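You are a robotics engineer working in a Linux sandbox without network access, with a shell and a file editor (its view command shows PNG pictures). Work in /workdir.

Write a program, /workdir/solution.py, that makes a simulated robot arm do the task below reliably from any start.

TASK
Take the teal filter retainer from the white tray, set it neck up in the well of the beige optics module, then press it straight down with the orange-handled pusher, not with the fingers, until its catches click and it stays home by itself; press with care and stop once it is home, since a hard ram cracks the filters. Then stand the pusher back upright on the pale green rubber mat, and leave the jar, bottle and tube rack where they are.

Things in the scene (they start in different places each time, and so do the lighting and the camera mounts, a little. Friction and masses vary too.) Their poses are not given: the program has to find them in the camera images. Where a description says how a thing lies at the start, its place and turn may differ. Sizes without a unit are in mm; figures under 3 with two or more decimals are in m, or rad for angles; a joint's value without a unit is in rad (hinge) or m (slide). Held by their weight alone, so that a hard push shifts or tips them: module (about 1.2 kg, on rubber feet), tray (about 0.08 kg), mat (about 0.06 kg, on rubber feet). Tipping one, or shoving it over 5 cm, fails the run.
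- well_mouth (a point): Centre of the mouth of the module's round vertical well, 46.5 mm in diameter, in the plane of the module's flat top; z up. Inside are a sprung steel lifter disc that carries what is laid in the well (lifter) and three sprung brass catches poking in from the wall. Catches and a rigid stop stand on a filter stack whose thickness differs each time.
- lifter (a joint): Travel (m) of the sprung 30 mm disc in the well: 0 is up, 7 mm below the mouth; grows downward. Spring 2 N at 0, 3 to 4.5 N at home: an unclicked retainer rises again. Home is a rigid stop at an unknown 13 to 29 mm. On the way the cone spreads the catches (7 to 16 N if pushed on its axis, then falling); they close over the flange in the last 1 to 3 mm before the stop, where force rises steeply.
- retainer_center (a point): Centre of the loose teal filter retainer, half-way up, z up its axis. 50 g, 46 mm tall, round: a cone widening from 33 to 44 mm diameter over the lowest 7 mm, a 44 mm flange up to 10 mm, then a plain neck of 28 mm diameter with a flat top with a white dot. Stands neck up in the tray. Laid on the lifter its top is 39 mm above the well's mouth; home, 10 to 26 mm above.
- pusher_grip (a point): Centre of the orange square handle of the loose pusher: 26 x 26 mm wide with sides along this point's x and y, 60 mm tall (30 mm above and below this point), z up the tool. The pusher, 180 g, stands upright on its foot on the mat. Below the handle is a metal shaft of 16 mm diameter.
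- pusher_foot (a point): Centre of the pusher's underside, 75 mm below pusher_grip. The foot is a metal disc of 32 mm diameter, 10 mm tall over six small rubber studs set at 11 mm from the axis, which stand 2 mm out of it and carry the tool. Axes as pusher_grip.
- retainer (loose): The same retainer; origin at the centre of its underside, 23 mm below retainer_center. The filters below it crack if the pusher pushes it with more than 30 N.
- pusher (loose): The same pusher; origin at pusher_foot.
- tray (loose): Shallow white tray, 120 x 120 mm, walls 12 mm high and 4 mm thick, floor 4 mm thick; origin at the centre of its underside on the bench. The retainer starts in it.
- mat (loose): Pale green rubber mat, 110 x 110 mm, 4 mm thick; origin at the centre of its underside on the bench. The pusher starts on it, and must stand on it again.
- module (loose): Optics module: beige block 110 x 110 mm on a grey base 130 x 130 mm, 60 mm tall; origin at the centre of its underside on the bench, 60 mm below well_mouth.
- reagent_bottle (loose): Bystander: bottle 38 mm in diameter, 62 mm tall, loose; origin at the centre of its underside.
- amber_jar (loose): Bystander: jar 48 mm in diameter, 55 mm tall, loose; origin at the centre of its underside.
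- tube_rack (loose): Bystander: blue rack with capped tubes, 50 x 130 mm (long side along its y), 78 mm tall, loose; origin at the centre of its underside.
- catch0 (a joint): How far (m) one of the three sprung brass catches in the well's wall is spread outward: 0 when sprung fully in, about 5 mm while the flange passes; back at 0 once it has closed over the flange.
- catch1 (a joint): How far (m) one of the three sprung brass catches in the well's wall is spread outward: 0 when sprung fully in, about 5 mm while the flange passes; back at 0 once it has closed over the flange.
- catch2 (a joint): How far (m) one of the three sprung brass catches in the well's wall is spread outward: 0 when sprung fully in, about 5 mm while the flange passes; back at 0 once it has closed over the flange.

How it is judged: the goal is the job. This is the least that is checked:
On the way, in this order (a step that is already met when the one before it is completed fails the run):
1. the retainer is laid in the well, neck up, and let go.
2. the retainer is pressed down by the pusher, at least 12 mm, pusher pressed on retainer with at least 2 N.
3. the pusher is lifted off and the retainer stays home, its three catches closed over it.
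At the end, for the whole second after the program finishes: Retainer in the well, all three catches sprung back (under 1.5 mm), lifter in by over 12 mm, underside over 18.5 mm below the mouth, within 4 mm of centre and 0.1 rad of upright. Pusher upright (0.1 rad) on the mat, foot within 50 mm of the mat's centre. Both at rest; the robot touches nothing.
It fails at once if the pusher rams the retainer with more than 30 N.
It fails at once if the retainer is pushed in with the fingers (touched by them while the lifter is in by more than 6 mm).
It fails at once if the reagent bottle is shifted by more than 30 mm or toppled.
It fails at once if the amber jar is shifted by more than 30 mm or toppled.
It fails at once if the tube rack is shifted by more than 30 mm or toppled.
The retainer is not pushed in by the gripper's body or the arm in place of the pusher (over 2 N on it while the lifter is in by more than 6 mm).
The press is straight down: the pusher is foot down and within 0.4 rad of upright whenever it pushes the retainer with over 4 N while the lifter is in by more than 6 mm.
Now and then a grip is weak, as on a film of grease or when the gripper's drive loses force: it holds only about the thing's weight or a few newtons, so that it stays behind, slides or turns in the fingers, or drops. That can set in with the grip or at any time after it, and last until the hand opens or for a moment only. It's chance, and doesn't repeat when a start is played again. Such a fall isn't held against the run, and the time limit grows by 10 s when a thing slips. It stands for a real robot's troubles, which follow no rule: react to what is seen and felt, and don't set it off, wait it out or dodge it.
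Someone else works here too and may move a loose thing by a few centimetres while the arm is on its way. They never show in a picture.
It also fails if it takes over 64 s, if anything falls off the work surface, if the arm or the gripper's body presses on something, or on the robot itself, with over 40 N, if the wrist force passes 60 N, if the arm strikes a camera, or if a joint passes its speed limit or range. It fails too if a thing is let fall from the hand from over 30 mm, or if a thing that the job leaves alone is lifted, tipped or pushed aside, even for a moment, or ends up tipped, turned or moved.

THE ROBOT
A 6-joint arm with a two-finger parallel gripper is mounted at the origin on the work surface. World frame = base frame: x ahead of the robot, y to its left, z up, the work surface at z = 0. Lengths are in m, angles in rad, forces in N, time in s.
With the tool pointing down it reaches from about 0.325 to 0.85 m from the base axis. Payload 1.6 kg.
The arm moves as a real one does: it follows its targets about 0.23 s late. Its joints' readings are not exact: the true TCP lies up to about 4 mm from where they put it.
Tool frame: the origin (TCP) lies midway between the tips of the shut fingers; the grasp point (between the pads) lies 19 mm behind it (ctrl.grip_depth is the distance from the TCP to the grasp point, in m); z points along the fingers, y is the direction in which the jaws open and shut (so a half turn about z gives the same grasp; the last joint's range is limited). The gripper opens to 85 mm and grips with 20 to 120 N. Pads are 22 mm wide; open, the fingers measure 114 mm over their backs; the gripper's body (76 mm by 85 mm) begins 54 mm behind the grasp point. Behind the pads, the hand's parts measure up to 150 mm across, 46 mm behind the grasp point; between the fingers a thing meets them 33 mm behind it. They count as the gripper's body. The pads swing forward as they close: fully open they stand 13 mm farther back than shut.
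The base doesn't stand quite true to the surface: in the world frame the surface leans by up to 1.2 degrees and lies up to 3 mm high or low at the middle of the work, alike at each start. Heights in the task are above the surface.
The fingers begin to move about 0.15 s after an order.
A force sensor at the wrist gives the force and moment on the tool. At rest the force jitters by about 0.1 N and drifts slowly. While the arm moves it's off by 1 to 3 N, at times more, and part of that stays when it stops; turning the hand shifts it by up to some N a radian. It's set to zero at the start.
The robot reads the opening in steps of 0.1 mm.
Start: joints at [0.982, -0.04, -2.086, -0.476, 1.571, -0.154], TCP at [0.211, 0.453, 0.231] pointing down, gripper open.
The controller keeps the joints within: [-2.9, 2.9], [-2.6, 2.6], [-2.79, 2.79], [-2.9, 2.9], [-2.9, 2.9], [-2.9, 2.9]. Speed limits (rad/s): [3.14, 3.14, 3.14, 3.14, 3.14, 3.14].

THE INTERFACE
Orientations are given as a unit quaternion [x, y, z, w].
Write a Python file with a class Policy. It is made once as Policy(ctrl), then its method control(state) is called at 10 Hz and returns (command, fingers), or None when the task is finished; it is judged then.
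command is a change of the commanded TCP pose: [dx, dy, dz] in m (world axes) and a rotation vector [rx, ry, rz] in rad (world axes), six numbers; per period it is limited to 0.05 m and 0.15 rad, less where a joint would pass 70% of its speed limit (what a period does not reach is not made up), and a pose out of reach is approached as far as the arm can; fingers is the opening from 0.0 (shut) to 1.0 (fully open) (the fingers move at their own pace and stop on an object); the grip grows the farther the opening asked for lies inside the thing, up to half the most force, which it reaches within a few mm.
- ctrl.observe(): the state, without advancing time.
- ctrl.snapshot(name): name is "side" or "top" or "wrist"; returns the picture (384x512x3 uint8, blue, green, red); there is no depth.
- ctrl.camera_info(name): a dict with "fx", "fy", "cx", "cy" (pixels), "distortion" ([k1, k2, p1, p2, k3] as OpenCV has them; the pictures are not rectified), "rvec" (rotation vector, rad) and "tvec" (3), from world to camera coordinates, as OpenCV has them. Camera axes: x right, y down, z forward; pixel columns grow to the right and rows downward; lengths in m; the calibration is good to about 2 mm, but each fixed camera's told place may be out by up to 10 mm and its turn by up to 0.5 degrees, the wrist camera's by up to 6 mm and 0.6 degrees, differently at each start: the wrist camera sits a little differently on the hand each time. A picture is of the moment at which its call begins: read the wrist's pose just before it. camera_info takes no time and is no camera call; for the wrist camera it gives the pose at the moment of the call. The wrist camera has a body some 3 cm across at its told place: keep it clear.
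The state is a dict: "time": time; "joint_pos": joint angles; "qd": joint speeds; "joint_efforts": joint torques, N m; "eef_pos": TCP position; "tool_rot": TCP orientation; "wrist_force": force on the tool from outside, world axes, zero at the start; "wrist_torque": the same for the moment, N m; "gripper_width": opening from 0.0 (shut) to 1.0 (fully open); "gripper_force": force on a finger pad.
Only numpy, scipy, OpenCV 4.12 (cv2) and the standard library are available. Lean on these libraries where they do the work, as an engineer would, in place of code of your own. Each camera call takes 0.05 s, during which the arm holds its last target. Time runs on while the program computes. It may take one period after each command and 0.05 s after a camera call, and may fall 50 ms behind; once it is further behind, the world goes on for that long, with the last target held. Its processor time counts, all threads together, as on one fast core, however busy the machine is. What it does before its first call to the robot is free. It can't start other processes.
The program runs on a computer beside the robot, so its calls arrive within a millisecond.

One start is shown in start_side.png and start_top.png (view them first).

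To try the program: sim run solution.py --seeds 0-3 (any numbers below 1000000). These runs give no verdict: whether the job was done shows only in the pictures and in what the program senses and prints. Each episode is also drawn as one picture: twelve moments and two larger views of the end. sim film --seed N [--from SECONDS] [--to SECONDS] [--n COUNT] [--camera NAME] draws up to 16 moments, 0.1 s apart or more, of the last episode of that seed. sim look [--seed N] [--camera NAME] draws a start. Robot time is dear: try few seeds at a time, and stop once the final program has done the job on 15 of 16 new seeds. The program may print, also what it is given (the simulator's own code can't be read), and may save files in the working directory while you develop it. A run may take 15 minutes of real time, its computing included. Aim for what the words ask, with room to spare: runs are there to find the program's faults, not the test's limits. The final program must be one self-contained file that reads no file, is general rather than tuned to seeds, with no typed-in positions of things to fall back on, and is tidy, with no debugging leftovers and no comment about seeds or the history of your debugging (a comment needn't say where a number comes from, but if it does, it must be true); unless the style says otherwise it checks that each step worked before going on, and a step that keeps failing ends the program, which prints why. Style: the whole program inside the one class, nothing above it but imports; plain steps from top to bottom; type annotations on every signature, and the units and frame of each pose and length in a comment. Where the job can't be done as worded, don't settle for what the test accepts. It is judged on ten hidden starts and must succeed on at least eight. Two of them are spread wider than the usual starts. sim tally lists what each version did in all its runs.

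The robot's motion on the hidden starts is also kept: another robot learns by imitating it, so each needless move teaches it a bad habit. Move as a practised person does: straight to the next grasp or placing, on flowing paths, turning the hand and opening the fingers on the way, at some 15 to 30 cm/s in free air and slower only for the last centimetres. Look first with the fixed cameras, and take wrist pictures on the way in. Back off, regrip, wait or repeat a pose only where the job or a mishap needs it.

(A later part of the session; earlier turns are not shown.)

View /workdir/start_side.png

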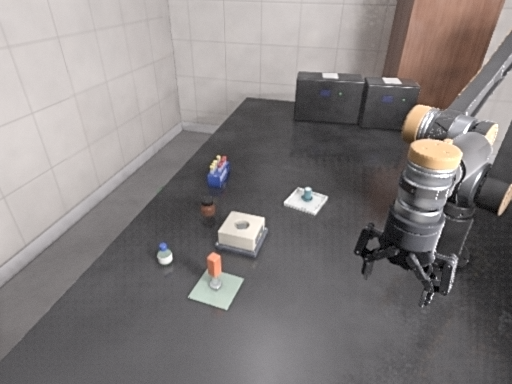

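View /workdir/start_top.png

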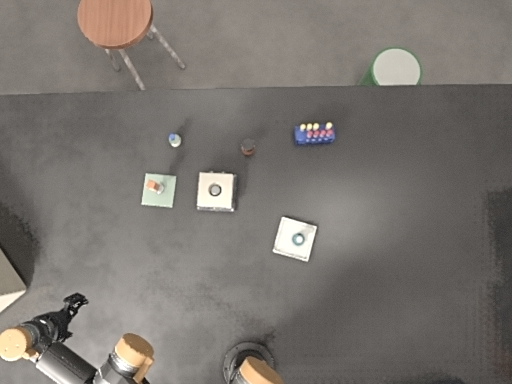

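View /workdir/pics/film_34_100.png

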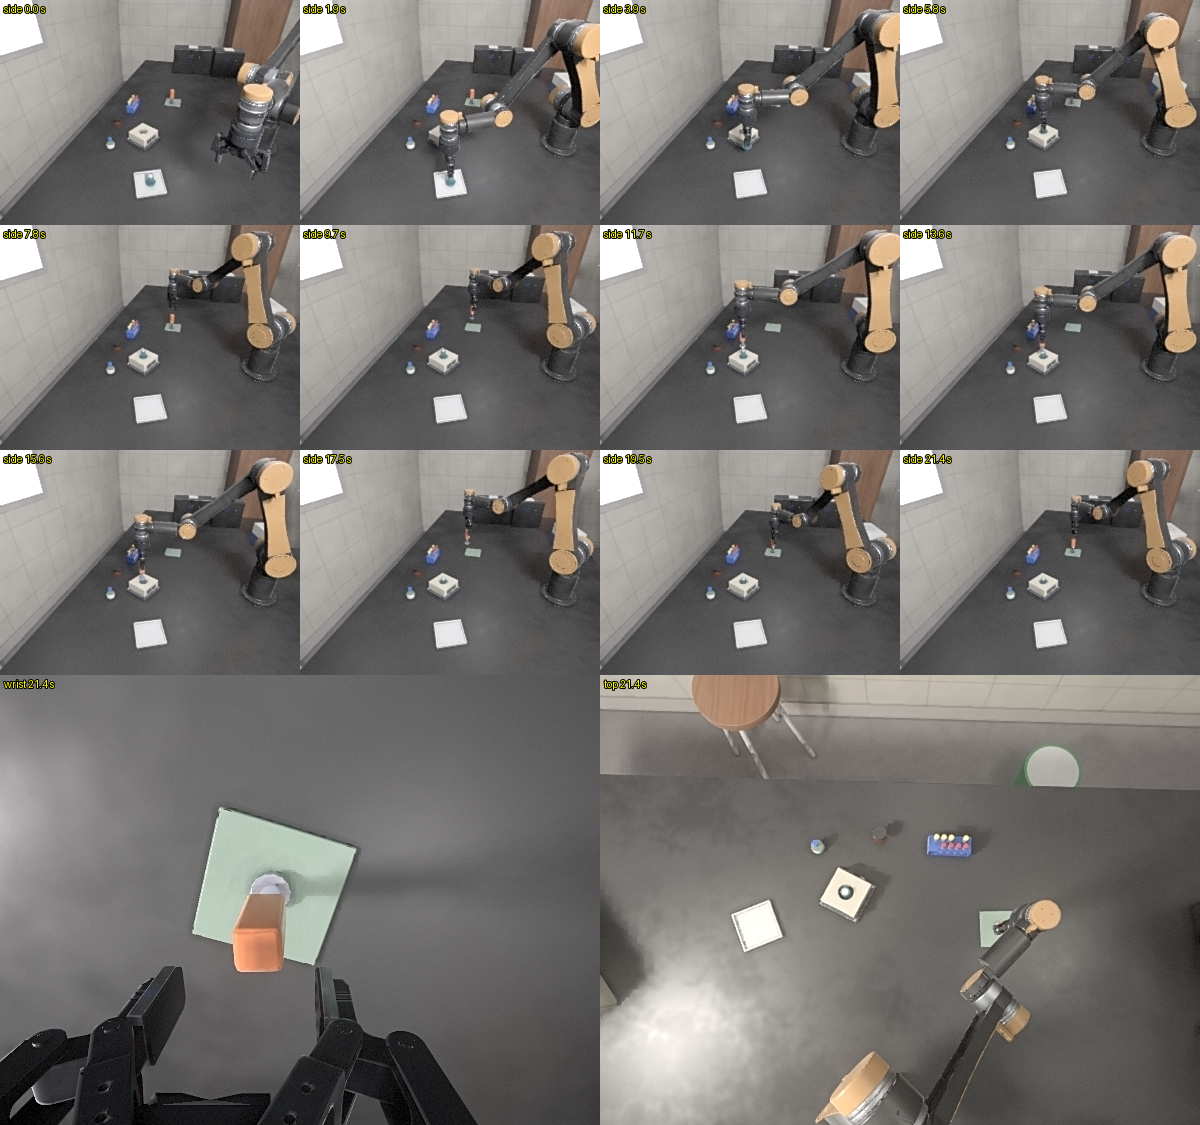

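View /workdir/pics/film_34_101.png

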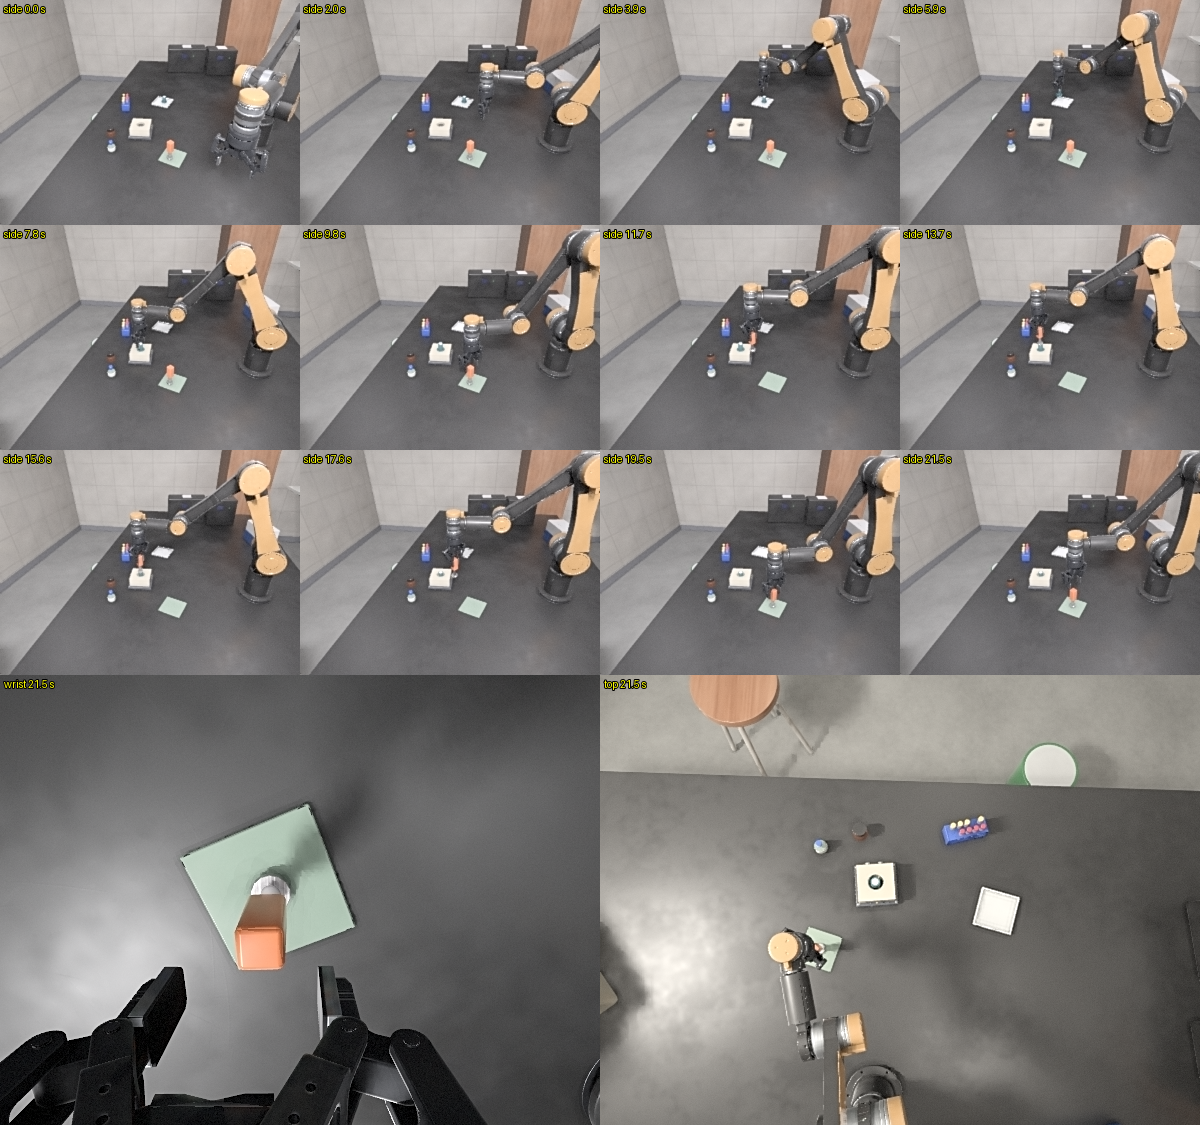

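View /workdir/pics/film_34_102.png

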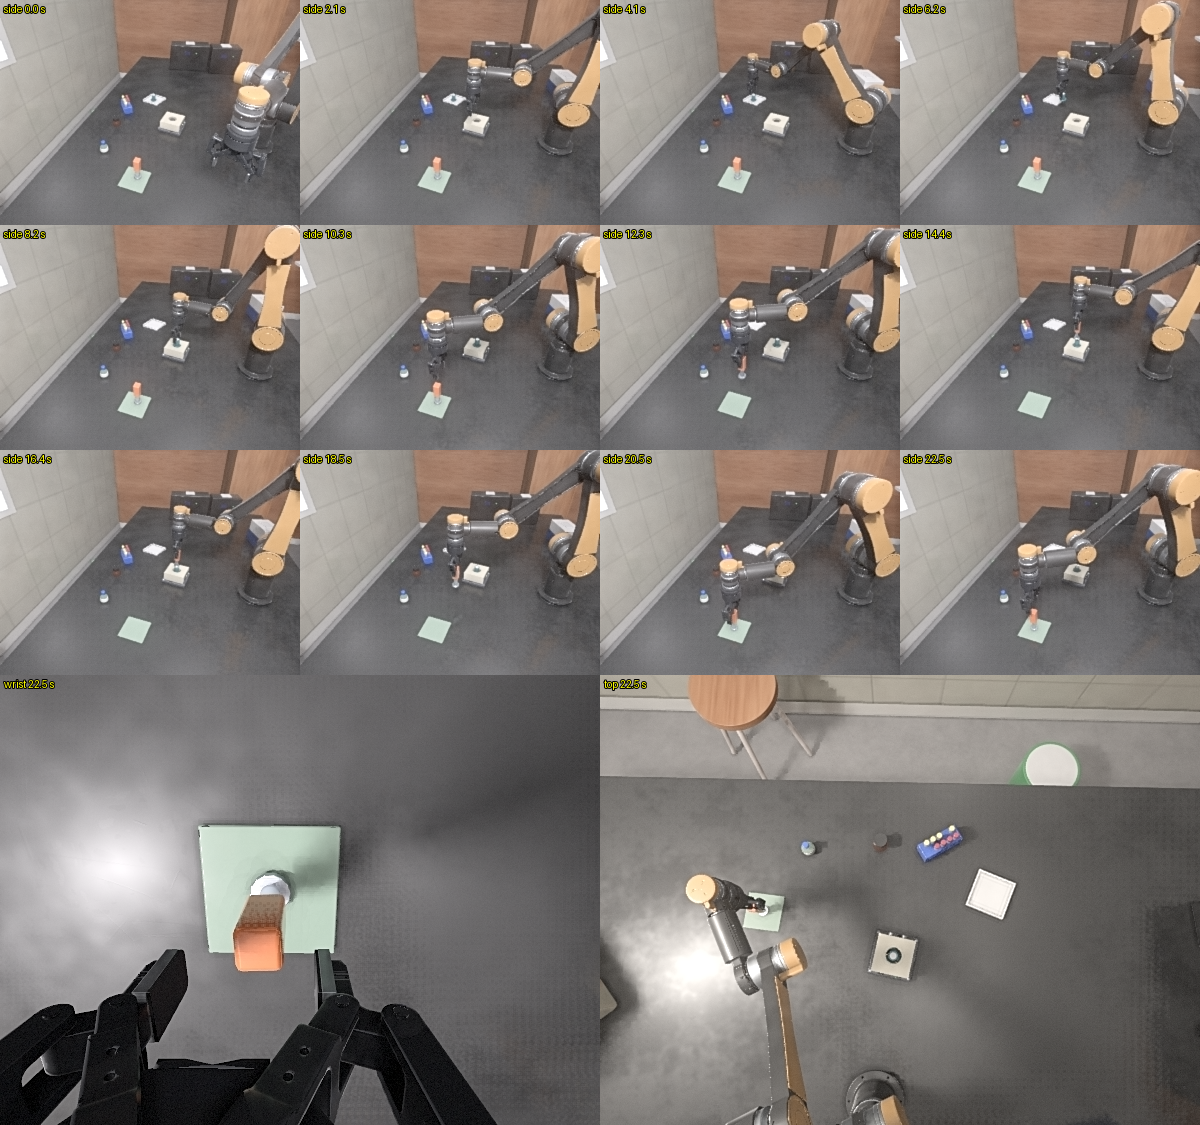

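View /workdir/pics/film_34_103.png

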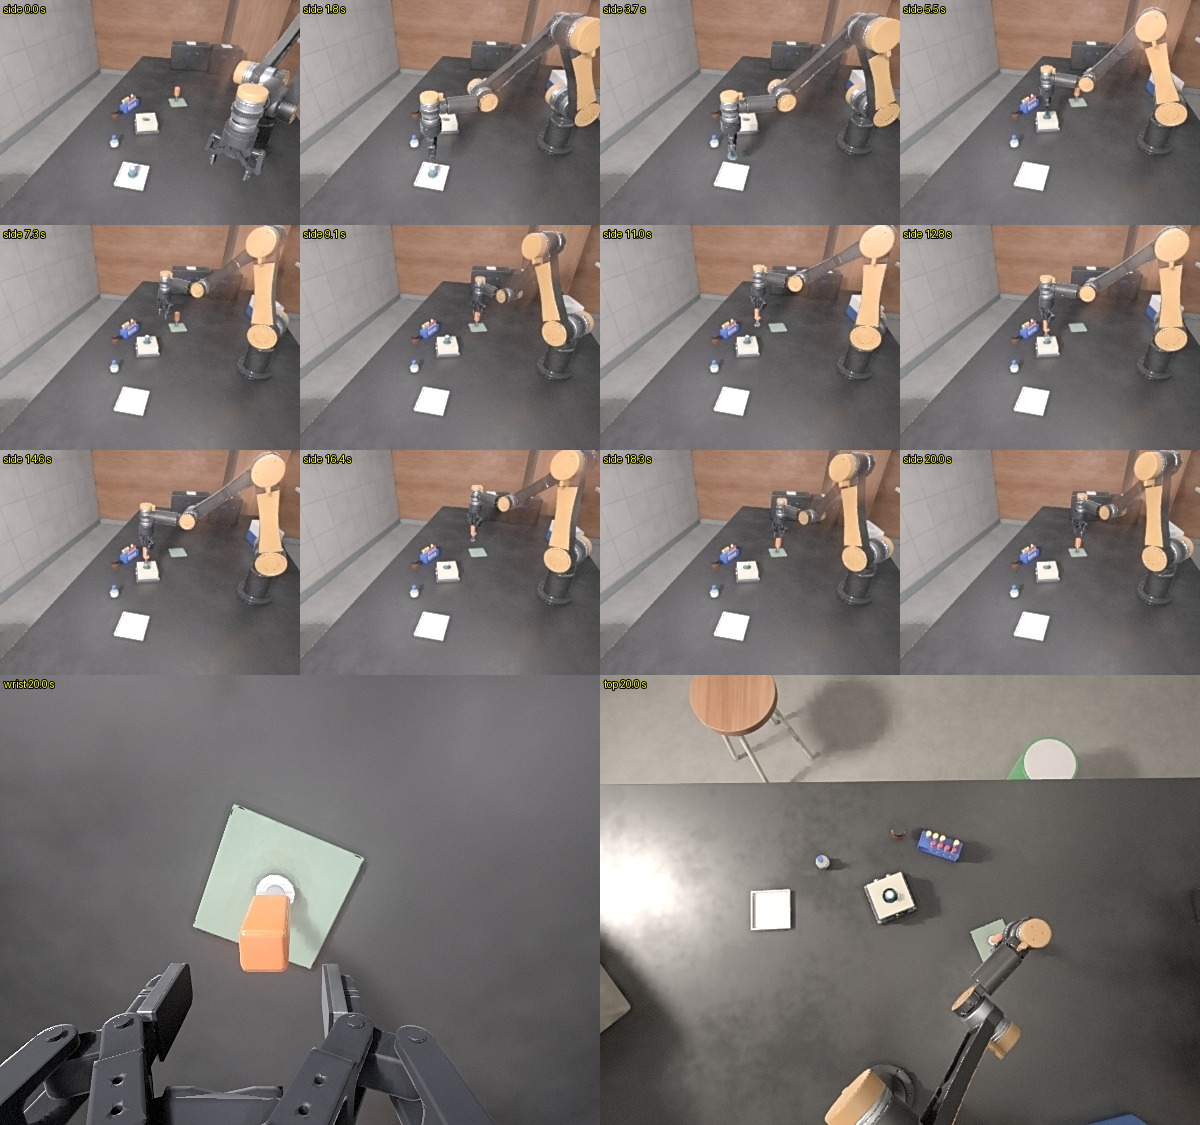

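```bash
cd /workdir && sim run solution.py --seeds 104-109
```

```text
seed 104: ran (18.17 s, 0.07 s of it while the program computed)
  peaks (forces smoothed over 0.04 s; joint_speed as a share of its limit): {'wrist_N': 16.77, 'joint_speed': 0.25}
  printed:
    Done: the retainer is home and the pusher stands on the mat.
seed 105: ran (21.42 s, 0.12 s of it while the program computed)
  peaks (forces smoothed over 0.04 s; joint_speed as a share of its limit): {'wrist_N': 14.58, 'joint_speed': 0.24}; upsets: ['module was moved 29 mm at 2.0 s']
  printed:
    Done: the retainer is home and the pusher stands on the mat.
seed 106: ran (19.39 s, 0.14 s of it while the program computed)
  peaks (forces smoothed over 0.04 s; joint_speed as a share of its limit): {'wrist_N': 13.01, 'joint_speed': 0.42}
  printed:
    Done: the retainer is home and the pusher stands on the mat.
seed 107: ran (20.17 s, 0.07 s of it while the program computed)
  peaks (forces smoothed over 0.04 s; joint_speed as a share of its limit): {'wrist_N': 15.82, 'joint_speed': 0.26}
  printed:
    Done: the retainer is home and the pusher stands on the mat.
seed 108: ran (23.72 s, 0.17 s of it while the program computed)
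  peaks (forces smoothed over 0.04 s; joint_speed as a share of its limit): {'wrist_N': 17.08, 'joint_speed': 0.42}; upsets: ['module was moved 27 mm at 1.7 s']
  printed:
    The pusher moved in the fingers.
    The pusher slipped out of the fingers.
    The pusher moved in the fingers.
    The pusher slipped out of the fingers.
    Done: the retainer is home and the pusher stands on the mat.
seed 109: ran (18.87 s, 0.07 s of it while the program computed)
  peaks (forces smoothed over 0.04 s; joint_speed as a share of its limit): {'wrist_N': 14.42, 'joint_speed': 0.3}
  printed:
    Done: the retainer is home and the pusher stands on the mat.
seed 104 drawn, picture: /workdir/pics/film_40_104.png
seed 105 drawn, picture: /workdir/pics/film_40_105.png
seed 106 drawn, picture: /workdir/pics/film_40_106.png
seed 107 drawn, picture: /workdir/pics/film_40_107.png
seed 108 drawn, picture: /workdir/pics/film_40_108.png
seed 109 drawn, picture: /workdir/pics/film_40_109.png
6 run
```

View /workdir/pics/film_40_108.png

```bash
cd /workdir && sim film --seed 108 --from 8 --to 14 --n 16 --camera wrist; sim tally | tail -2
```

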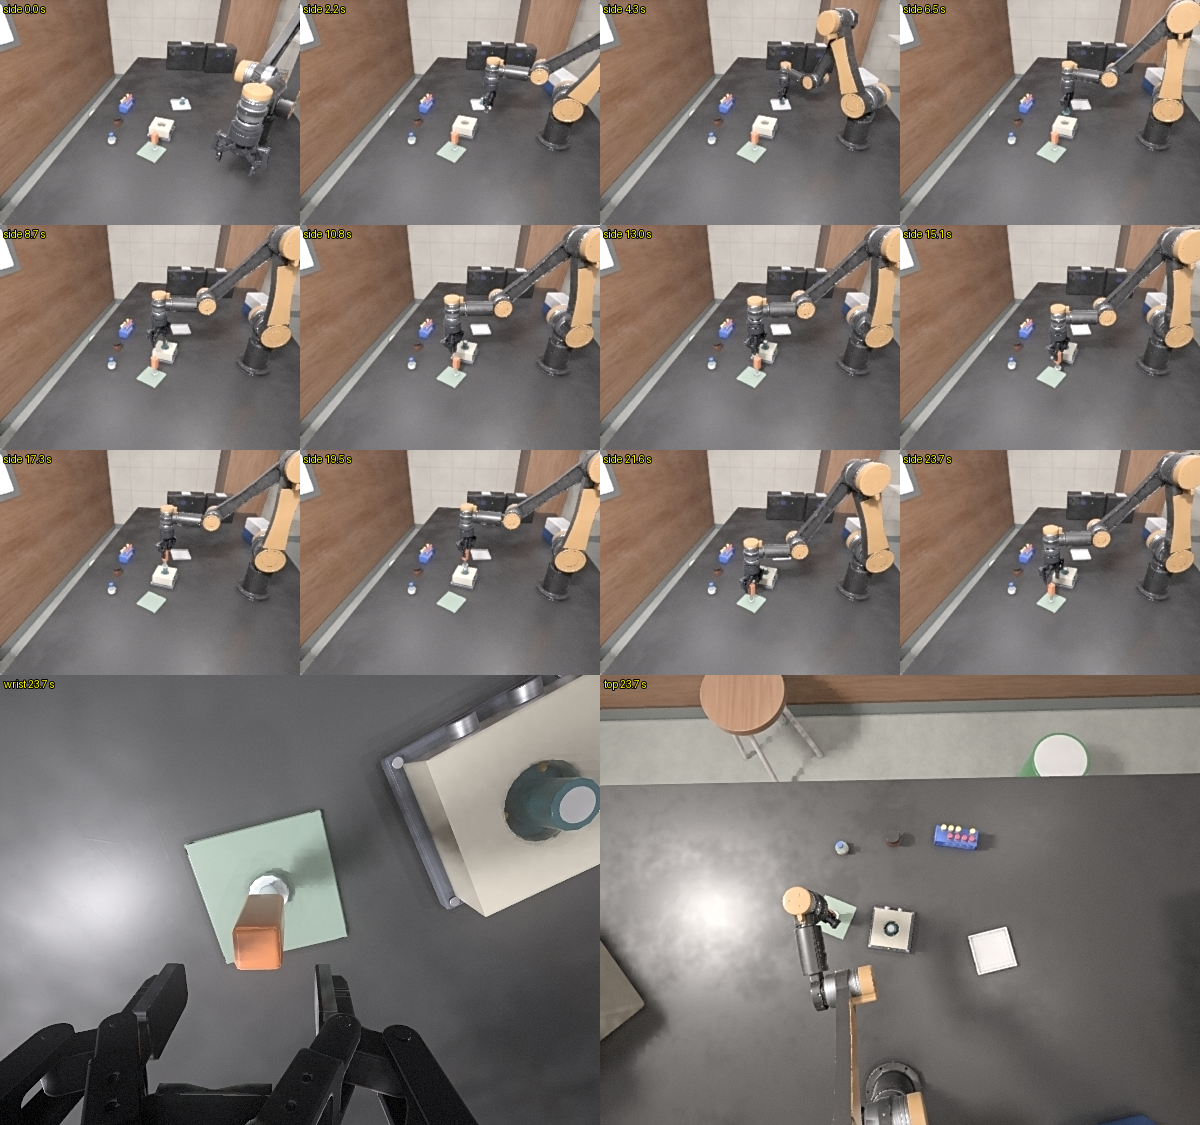

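```text
picture: /workdir/pics/part_2_108.png
version 10, dev/logged2.py: 1 runs, on seeds 10; peak wrist force 16 N, highest fall 89 mm, largest shift of a thing to be left alone 0 mm
version 11, solution.py as it stands: 10 runs, on seeds 100-109; peak wrist force 17 N, highest fall 5 mm, largest shift of a thing to be left alone 0 mm
```

View /workdir/pics/part_2_108.png

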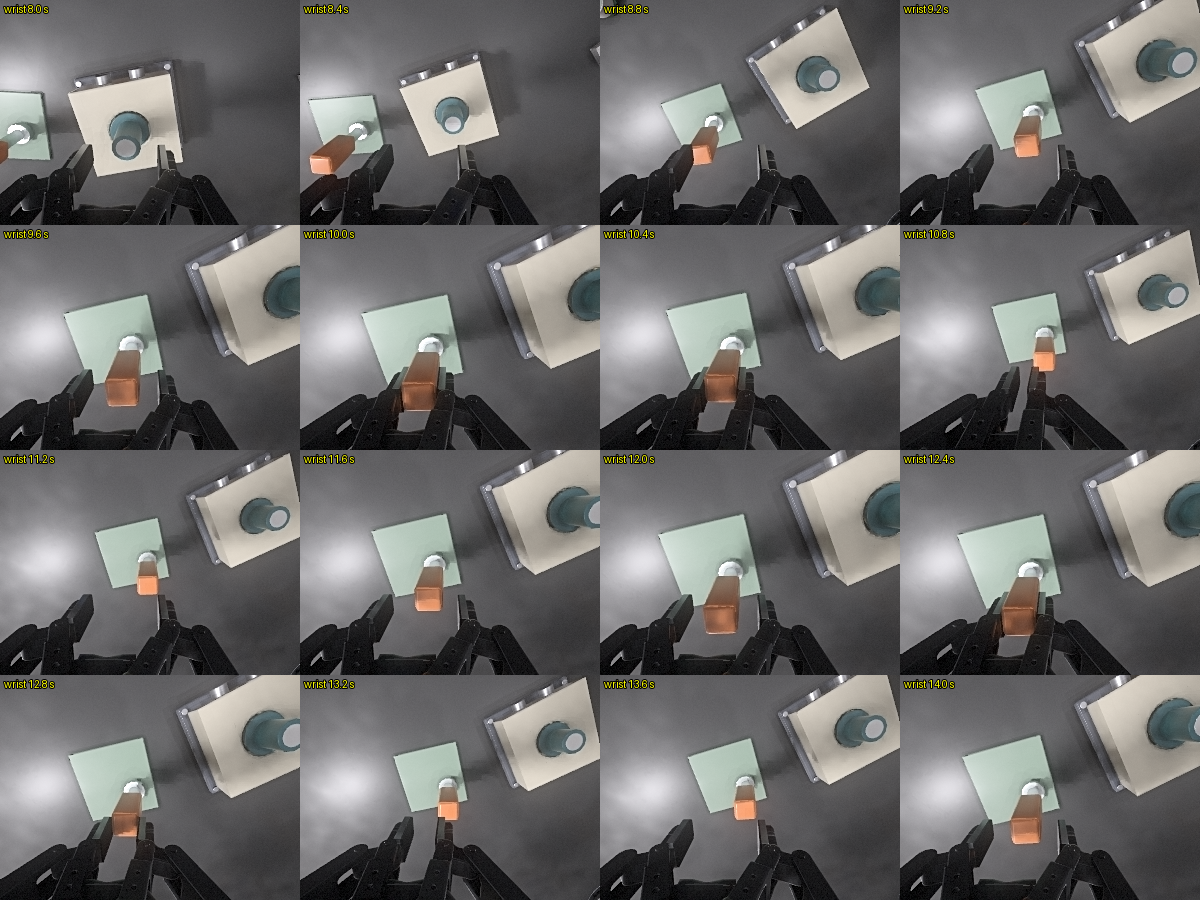

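```bash
cd /workdir && sim run solution.py --seeds 110-115
```

```text
seed 110: ran (20.22 s, 0.07 s of it while the program computed)
  peaks (forces smoothed over 0.04 s; joint_speed as a share of its limit): {'wrist_N': 13.95, 'joint_speed': 0.22}
  printed:
    Done: the retainer is home and the pusher stands on the mat.
seed 111: ran (18.14 s, 0.14 s of it while the program computed)
  peaks (forces smoothed over 0.04 s; joint_speed as a share of its limit): {'wrist_N': 14.15, 'joint_speed': 0.31}
  printed:
    Done: the retainer is home and the pusher stands on the mat.
seed 112: ran (12.61 s, 1.46 s of it while the program computed)
  peaks (forces smoothed over 0.04 s; joint_speed as a share of its limit): {'wrist_N': 3.84, 'joint_speed': 0.19}
  printed:
    Stopped: the module cannot be found.
seed 113: ran (20.71 s, 0.06 s of it while the program computed)
  peaks (forces smoothed over 0.04 s; joint_speed as a share of its limit): {'wrist_N': 16.84, 'joint_speed': 0.31}
  printed:
    Done: the retainer is home and the pusher stands on the mat.
seed 114: ran (18.13 s, 0.13 s of it while the program computed)
  peaks (forces smoothed over 0.04 s; joint_speed as a share of its limit): {'wrist_N': 14.3, 'joint_speed': 0.24}
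  printed:
    Done: the retainer is home and the pusher stands on the mat.
seed 115: ran (21.22 s, 0.12 s of it while the program computed)
  peaks (forces smoothed over 0.04 s; joint_speed as a share of its limit): {'wrist_N': 14.04, 'joint_speed': 0.4}
  printed:
    Done: the retainer is home and the pusher stands on the mat.
seed 110 drawn, picture: /workdir/pics/film_46_110.png
seed 111 drawn, picture: /workdir/pics/film_46_111.png
seed 112 drawn, picture: /workdir/pics/film_46_112.png
seed 113 drawn, picture: /workdir/pics/film_46_113.png
seed 114 drawn, picture: /workdir/pics/film_46_114.png
seed 115 drawn, picture: /workdir/pics/film_46_115.png
6 run
```

View /workdir/pics/film_46_112.png

```bash
cd /workdir && cat dev/off.py dev/an.py dev/m5.py; sim look --help
```

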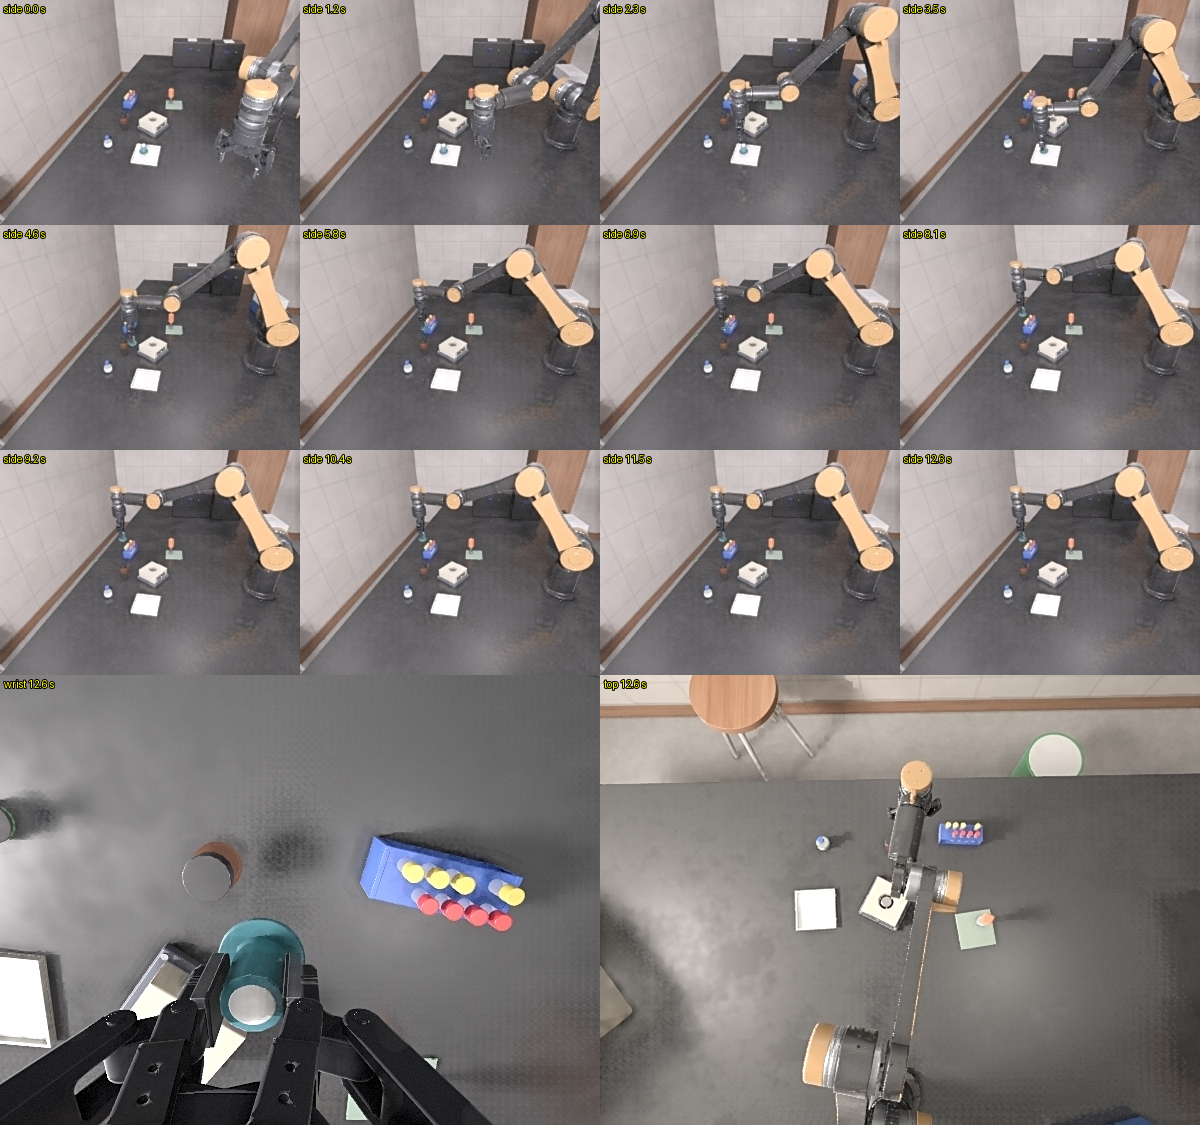

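```text
import sys,pickle,time,numpy as np,cv2
sys.path.insert(0,'/workdir')
from solution import Policy
from scipy.spatial.transform import Rotation as R
np.set_printoptions(precision=1,suppress=True,linewidth=200)
class C:
    grip_depth=.0187
    def set(s,p): s.p=p
    def observe(s): return s.p[2]
    def camera_info(s,n): return s.p[3]
    def snapshot(s,n): return s.p[4]
def draw(P,name,v,pose,size=130,z=3):
    pts,px,n,_=P.outline(name,v,pose,P.hidden_parts(v,name),140)
    c=px.mean(0) if len(px) else np.array([256,192.])
    if len(px): size=max(np.ptp(px,axis=0).max()*1.3,40)
    z=390/size
    M=np.array([[z,0,195-z*c[0]],[0,z,195-z*c[1]]]);im=cv2.warpAffine(v.image,M,(390,390),flags=cv2.INTER_CUBIC).clip(0,255).astype(np.uint8)
    for p in px: cv2.circle(im,tuple(np.round((M@[*p,1])*16).astype(int)),20,(0,0,255),-1,cv2.LINE_AA,4)
    return im
def sheet(L,c=5,fn='dev/a.png'):
    L=list(L)
    while len(L)%c:L.append(L[0]*0)
    cv2.imwrite(fn,np.vstack([np.hstack(L[i:i+c]) for i in range(0,len(L),c)]))
if __name__=='__main__':
    Policy.job=lambda s:None
    log,pics=pickle.load(open('dev/p0.pkl','rb'))
    c=C();c.set(pics[0]);P=Policy(c);L=[]
    v=P.picture('top')
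    for n in ('retainer','pusher','mat','module'):
        sp=P.find_colour(n,v,np.array([.55,0]),.55,P.COLOURED[n]);P.pose[n]=P.pose_of([*sp,0],R.identity());print(n,sp*1000)
        ok=P.locate(n,v);print(ok,P.pose[n][:3,3]*1000,R.from_matrix(P.pose[n][:3,:3]).as_euler('xyz',degrees=True));L.append(draw(P,n,v,P.pose[n]))
    of=P.fit
    def fit(*a):
        r=of(*a);P.m=r[1];return r
    P.fit=fit
    for n,ks in(('retainer',[7,8,10,11,12,13,14,22,23]),('module',[6,7,18,19,20,21,23,24]),('pusher',[2,4,25,26,27]),('mat',[4,25,27])):
        for k in ks:
            c.set(pics[k]);t=time.time();v=P.picture('wrist');t1=time.time();ok=P.locate(n,v)
            print(n,k,ok,round(P.m,2),P.pose[n][:3,3]*1000,R.from_matrix(P.pose[n][:3,:3]).as_euler('xyz',degrees=True),f'{t1-t:.3f} {time.time()-t1:.3f}');L.append(draw(P,n,v,P.pose[n]))
    sheet(L,6)
import sys,pickle,numpy as np,cv2
sys.path.insert(0,'dev')
from off import *
def plot(series,t,W=1800,H=230,lab=''):
    im=np.full((H,W,3),255,np.uint8);lo=min(s.min() for s in series);hi=max(s.max() for s in series)
    X=lambda t_:40+(W-50)*t_/t[-1];Y=lambda v:H-15-(H-30)*(v-lo)/(hi-lo+1e-9)
    for k in range(int(t[-1])+1): cv2.line(im,(int(X(k)),0),(int(X(k)),H),(225,225,225));cv2.putText(im,str(k),(int(X(k)),H-2),0,.4,(0,0,0))
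    cv2.line(im,(0,int(Y(0))),(W,int(Y(0))),(200,200,200))
    for s,c in zip(series,[(0,0,220),(0,150,0),(220,0,0),(0,0,0)]): cv2.polylines(im,[np.c_[X(t),Y(s)].astype(np.int32)],False,c,1,cv2.LINE_AA)
    cv2.putText(im,f'{lab} {lo:.3f}..{hi:.3f}',(45,14),0,.5,(0,0,0));return im
log,pics,fits=pickle.load(open(f'dev/r{sys.argv[1]}.pkl','rb'));mode=sys.argv[2]
a,b=(float(sys.argv[3]),float(sys.argv[4])) if len(sys.argv)>3 else (0,99)
t=np.array([l[0]['time'] for l in log]);p=np.array([l[0]['eef_pos'] for l in log])
if 'p' in mode:
    v=np.gradient(p,t,axis=0);F=np.array([l[0]['wrist_force'] for l in log]);r=R.from_quat([l[0]['tool_rot'] for l in log]).as_matrix()
    cv2.imwrite('dev/b.png',np.vstack([plot([p[:,2]],t,lab='z'),plot([*v.T,np.linalg.norm(v,axis=1)],t,lab='v'),plot([np.arctan2(r[:,1,0],r[:,0,0])],t,lab='yaw'),plot(list(F.T),t,lab='F'),plot([np.array([l[4] for l in log])],t,lab='cpu')]))
if 'l' in mode:
    for l in log:
        s=l[0]
        if a<=s['time']<=b: print(f"{s['time']:.2f} {l[3][-14:]:14}",s['eef_pos']*1000,(l[1][:3,3]-s['eef_pos'])*1000,s['wrist_force']-[0,0,l[5]],round(s['gripper_width']*85,1),round(s['gripper_force']))
if 'f' in mode or 'i' in mode:
    c=C();c.set(pics[0]);P=Policy(c);L=[]
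    for k,n,pose,m,held,hand,sh in fits:
        tt=pics[k][2]['time']
        if not a<=tt<=b: continue
        q=np.linalg.inv(hand)@pose
        if 'f' in mode: print(f'{tt:5.2f} {n:8} {m:.2f}',pose[:3,3]*1000,R.from_matrix(pose[:3,:3]).as_euler('xyz',degrees=True),'hand',hand[:3,3]*1000,*(('INHAND',q[:3,3]*1000,q[:2,2]*57.3) if held==n else ()))
        if 'i' in mode:
            c.set(pics[k]);P.camera_shift=sh;P.held=held
            j=min(np.searchsorted(t,tt-.06),len(log)-1);P.pose=log[j][6]
            im=draw(P,n,P.picture(pics[k][1]),pose);cv2.putText(im,f'{tt:.2f} {m:.2f}',(5,20),0,.7,(0,255,255),2);L.append(im)
    if L: sheet(L,5)
import sys;sys.path.insert(0,'dev')
from off import *
import old,solution
rng=np.random.default_rng(0)
for r in (6,7,8,9,10,11,15,18,20,21,23):
    log,pics,fits=pickle.load(open(f'dev/r{r}.pkl','rb'));c=C();c.set(pics[0]);t=np.array([l[0]['time'] for l in log]);print('run',r)
    Ps=old.Policy(c),solution.Policy(c);rows=[]
    for k,n,pose,m,held,hand,sh in fits:
        tt=pics[k][2]['time'];j=np.searchsorted(t,tt-.06)
        if n!='module' or pics[k][1]!='wrist' or m<.6 or not held or (r==23 and not 27<tt<35) or (r!=23 and not log[j][3].startswith(('lay','press'))):continue
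        c.set(pics[k]);o=[]
        for P,d in((Ps[0],0.),(Ps[1],0.),(Ps[1],.035)):
            P.camera_shift=sh;v=P.picture('wrist');P.held=held;P.in_hand=log[j][7];P.laid=held=='pusher';P.pose={a:b.copy() for a,b in log[j][6].items()};P.seen={'module':0}
            a=rng.uniform(0,6.3);P.pose['module']=P.moved(pose,d*np.array([np.cos(a),np.sin(a),0]),np.array([0,0,d*4]));
            if P.laid:P.pose['retainer'][:3,3]+=(P.pose['module']-pose)[:3,3]
            of=type(P).fit
            def f(*a,P=P):
                x=of(P,*a);P.m=max(P.m,x[1]);return x
            P.fit=f;P.m=0;ok=P.locate('module',v);o.append(P.pose['module'][:3,3]*1000 if ok else np.full(3,np.nan));o.append(P.m)
        if r in(23,8) or not np.abs(o[0]-o[2])[:2].max()<1.2 or not np.abs(o[4]-o[2])[:2].max()<1.2 or o[3]<.75: print(f'  {tt:.2f} {held}',o[0],f'{o[1]:.2f}',o[2],f'{o[3]:.2f}',o[4],f'{o[5]:.2f}')
        rows.append(o[2]-o[0])
    print('   mean diff',np.nanmean(rows,0),len(rows))
usage: sim look [-h] [--seed SEED] [--camera CAMERA]

options:
  -h, --help       show this help message and exit
  --seed SEED
  --camera CAMERA
```

```bash
cd /workdir && cat dev/probe.py; cat dev/m6.py | head -30; grep -l look dev/*.py; ls pics | head -50; sim look --seed 112 --camera top
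```

```text
import numpy as np, cv2, pickle, os, time
class Policy:
    def __init__(s, ctrl):
        s.c=ctrl
        d={}
        d['state']=ctrl.observe()
        for n in ('side','top','wrist'):
            d[n+'_info']=ctrl.camera_info(n); d[n]=ctrl.snapshot(n)
        print({k:v for k,v in d.items() if k.endswith('info') or k=='state'}, ctrl.grip_depth, [a for a in dir(ctrl) if not a.startswith('_')])
        i=0
        while os.path.exists(f'/workdir/dev/start{i}.pkl'): i+=1
        pickle.dump(d,open(f'/workdir/dev/start{i}.pkl','wb'))
    def control(s,state): return None
import sys;sys.path.insert(0,'dev')
from off import *
L=[]
for r,T in ((6,9.42),(7,6.5),(11,5.36),(10,12.85)):
    log,pics,fits=pickle.load(open(f'dev/r{r}.pkl','rb'));c=C();c.set(pics[0]);P=Policy(c)
    k,n,pose,*_=[f for f in fits if f[1]=='module' and abs(pics[f[0]][2]['time']-T)<.02][0];c.set(pics[k]);v=P.picture('wrist')
    sp=P.find_colour('module',v,P.point(pose,.06),.09);print(r,None if sp is None else (sp-pose[:3,3])*1000,v.white_balance.tolist())
    u=P.project(v,(pose@[.04,0,.06,1])[None,:3])[0].astype(int);u2=P.project(v,(pose@[-.04,0,.06,1])[None,:3])[0].astype(int);print(v.image[u[1],u[0]]*v.white_balance,v.image[u2[1],u2[0]]*v.white_balance);L.append(pics[k][4])
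sheet(L,2)
dev/logged.py
dev/logged2.py
dev/old.py
dev/v.py
dev/v2.py
dev/v3.py
film_10_1.png
film_10_2.png
film_10_3.png
film_10_4.png
film_16_3.png
film_16_4.png
film_16_5.png
film_16_6.png
film_16_7.png
film_16_8.png
film_20_0.png
film_20_1.png
film_20_2.png
film_20_3.png
film_28_10.png
film_28_11.png
film_28_4.png
film_28_5.png
film_28_6.png
film_28_7.png
film_28_8.png
film_28_9.png
film_29_4.png
film_30_10.png
film_34_100.png
film_34_101.png
film_34_102.png
film_34_103.png
film_40_104.png
film_40_105.png
film_40_106.png
film_40_107.png
film_40_108.png
film_40_109.png
film_46_110.png
film_46_111.png
film_46_112.png
film_46_113.png
film_46_114.png
film_46_115.png
film_4_0.png
film_6_0.png
film_6_1.png
look_1.png
look_10.png
look_11.png
look_12.png
look_2.png
look_3.png
look_4.png
picture: /workdir/pics/look_13.png
```

```bash
cd /workdir && sed -i '/print({k:v/d' dev/probe.py && sim run dev/probe.py --seeds 112 && ls dev/start*; python3 -c "
import cv2;print(cv2.imread('pics/look_13.png').shape)"; cat dev/v3.py | head -30
cat > dev/m8.py <<'E'
import sys;sys.path.insert(0,'dev')
from off import *
d=pickle.load(open('dev/start2.pkl','rb'))
c=C();c.set(('', 'top',d['state'],d['top_info'],d['top']));P=Policy(c)
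of=P.fit
def fit(*a):
    r=of(*a);print('  fit',a[0],r[0][:3,3]*1000,r[1]);return r
P.fit=fit
P.survey()
v=P.picture('top');print(v.white_balance.tolist())
cv2.imwrite('dev/a.png',cv2.resize(d['top'],None,fx=2.5,fy=2.5,interpolation=cv2.INTER_CUBIC))
E
python3 dev/m8.py
```

View /workdir/dev/a.png

```text
seed 112: ran (1.45 s)
  peaks (forces smoothed over 0.04 s; joint_speed as a share of its limit): {'wrist_N': 0.02, 'joint_speed': 0.0}
1 run
dev/start0.pkl
dev/start1.pkl
dev/start2.pkl
(384, 512, 3)
import cv2,numpy as np,pickle
ims=[pickle.load(open(f'dev/start{i}.pkl','rb'))['top'] for i in (0,1)]+[cv2.imread(f'pics/look_{i}.png') for i in range(1,13)]
out=[]
for im in ims:
    f=cv2.GaussianBlur(im.astype(np.float32),(0,0),1.5)[110:280,90:400]
    B,G,Rr=cv2.split(f)
    med=np.median(f.reshape(-1,3),0)
    f=f*med.mean()/med;B,G,Rr=cv2.split(f)
    teal=np.minimum(G,B)-Rr - np.maximum(0,B-G); org=np.minimum(Rr-G,2*(G-B)); green=G-np.maximum(B,Rr); beige=np.minimum(Rr,G)-B
    s=''
    for m in (teal,org,green):
        _,mx,_,l=cv2.minMaxLoc(m); m2=m.copy(); cv2.circle(m2,l,25,0,-1); s+=f' {mx:5.1f} {l} 2nd {m2.max():5.1f} |'
    print(med.round(),s)
    out.append(np.hstack([np.clip(m*k,0,255) for m,k in((teal,10),(org,5),(green,10),(beige,8))]))
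cv2.imwrite('dev/a.png',np.vstack([out[i] for i in (0,1,2,5,6,9,12)]))
  fit retainer [565.7 224.1  -0.3] 0.75
  fit pusher [ 504.9 -274.5   -0.1] 0.75
  fit module [758.6 -76.7   0. ] 0.19298245614035087
  fit module [ 785.  -128.5   -0.1] 0.17647058823529413
  fit mat [ 480.3 -253.     1.2] 0.96875
[1.0440771579742432, 1.002645492553711, 0.9570707082748413]
```

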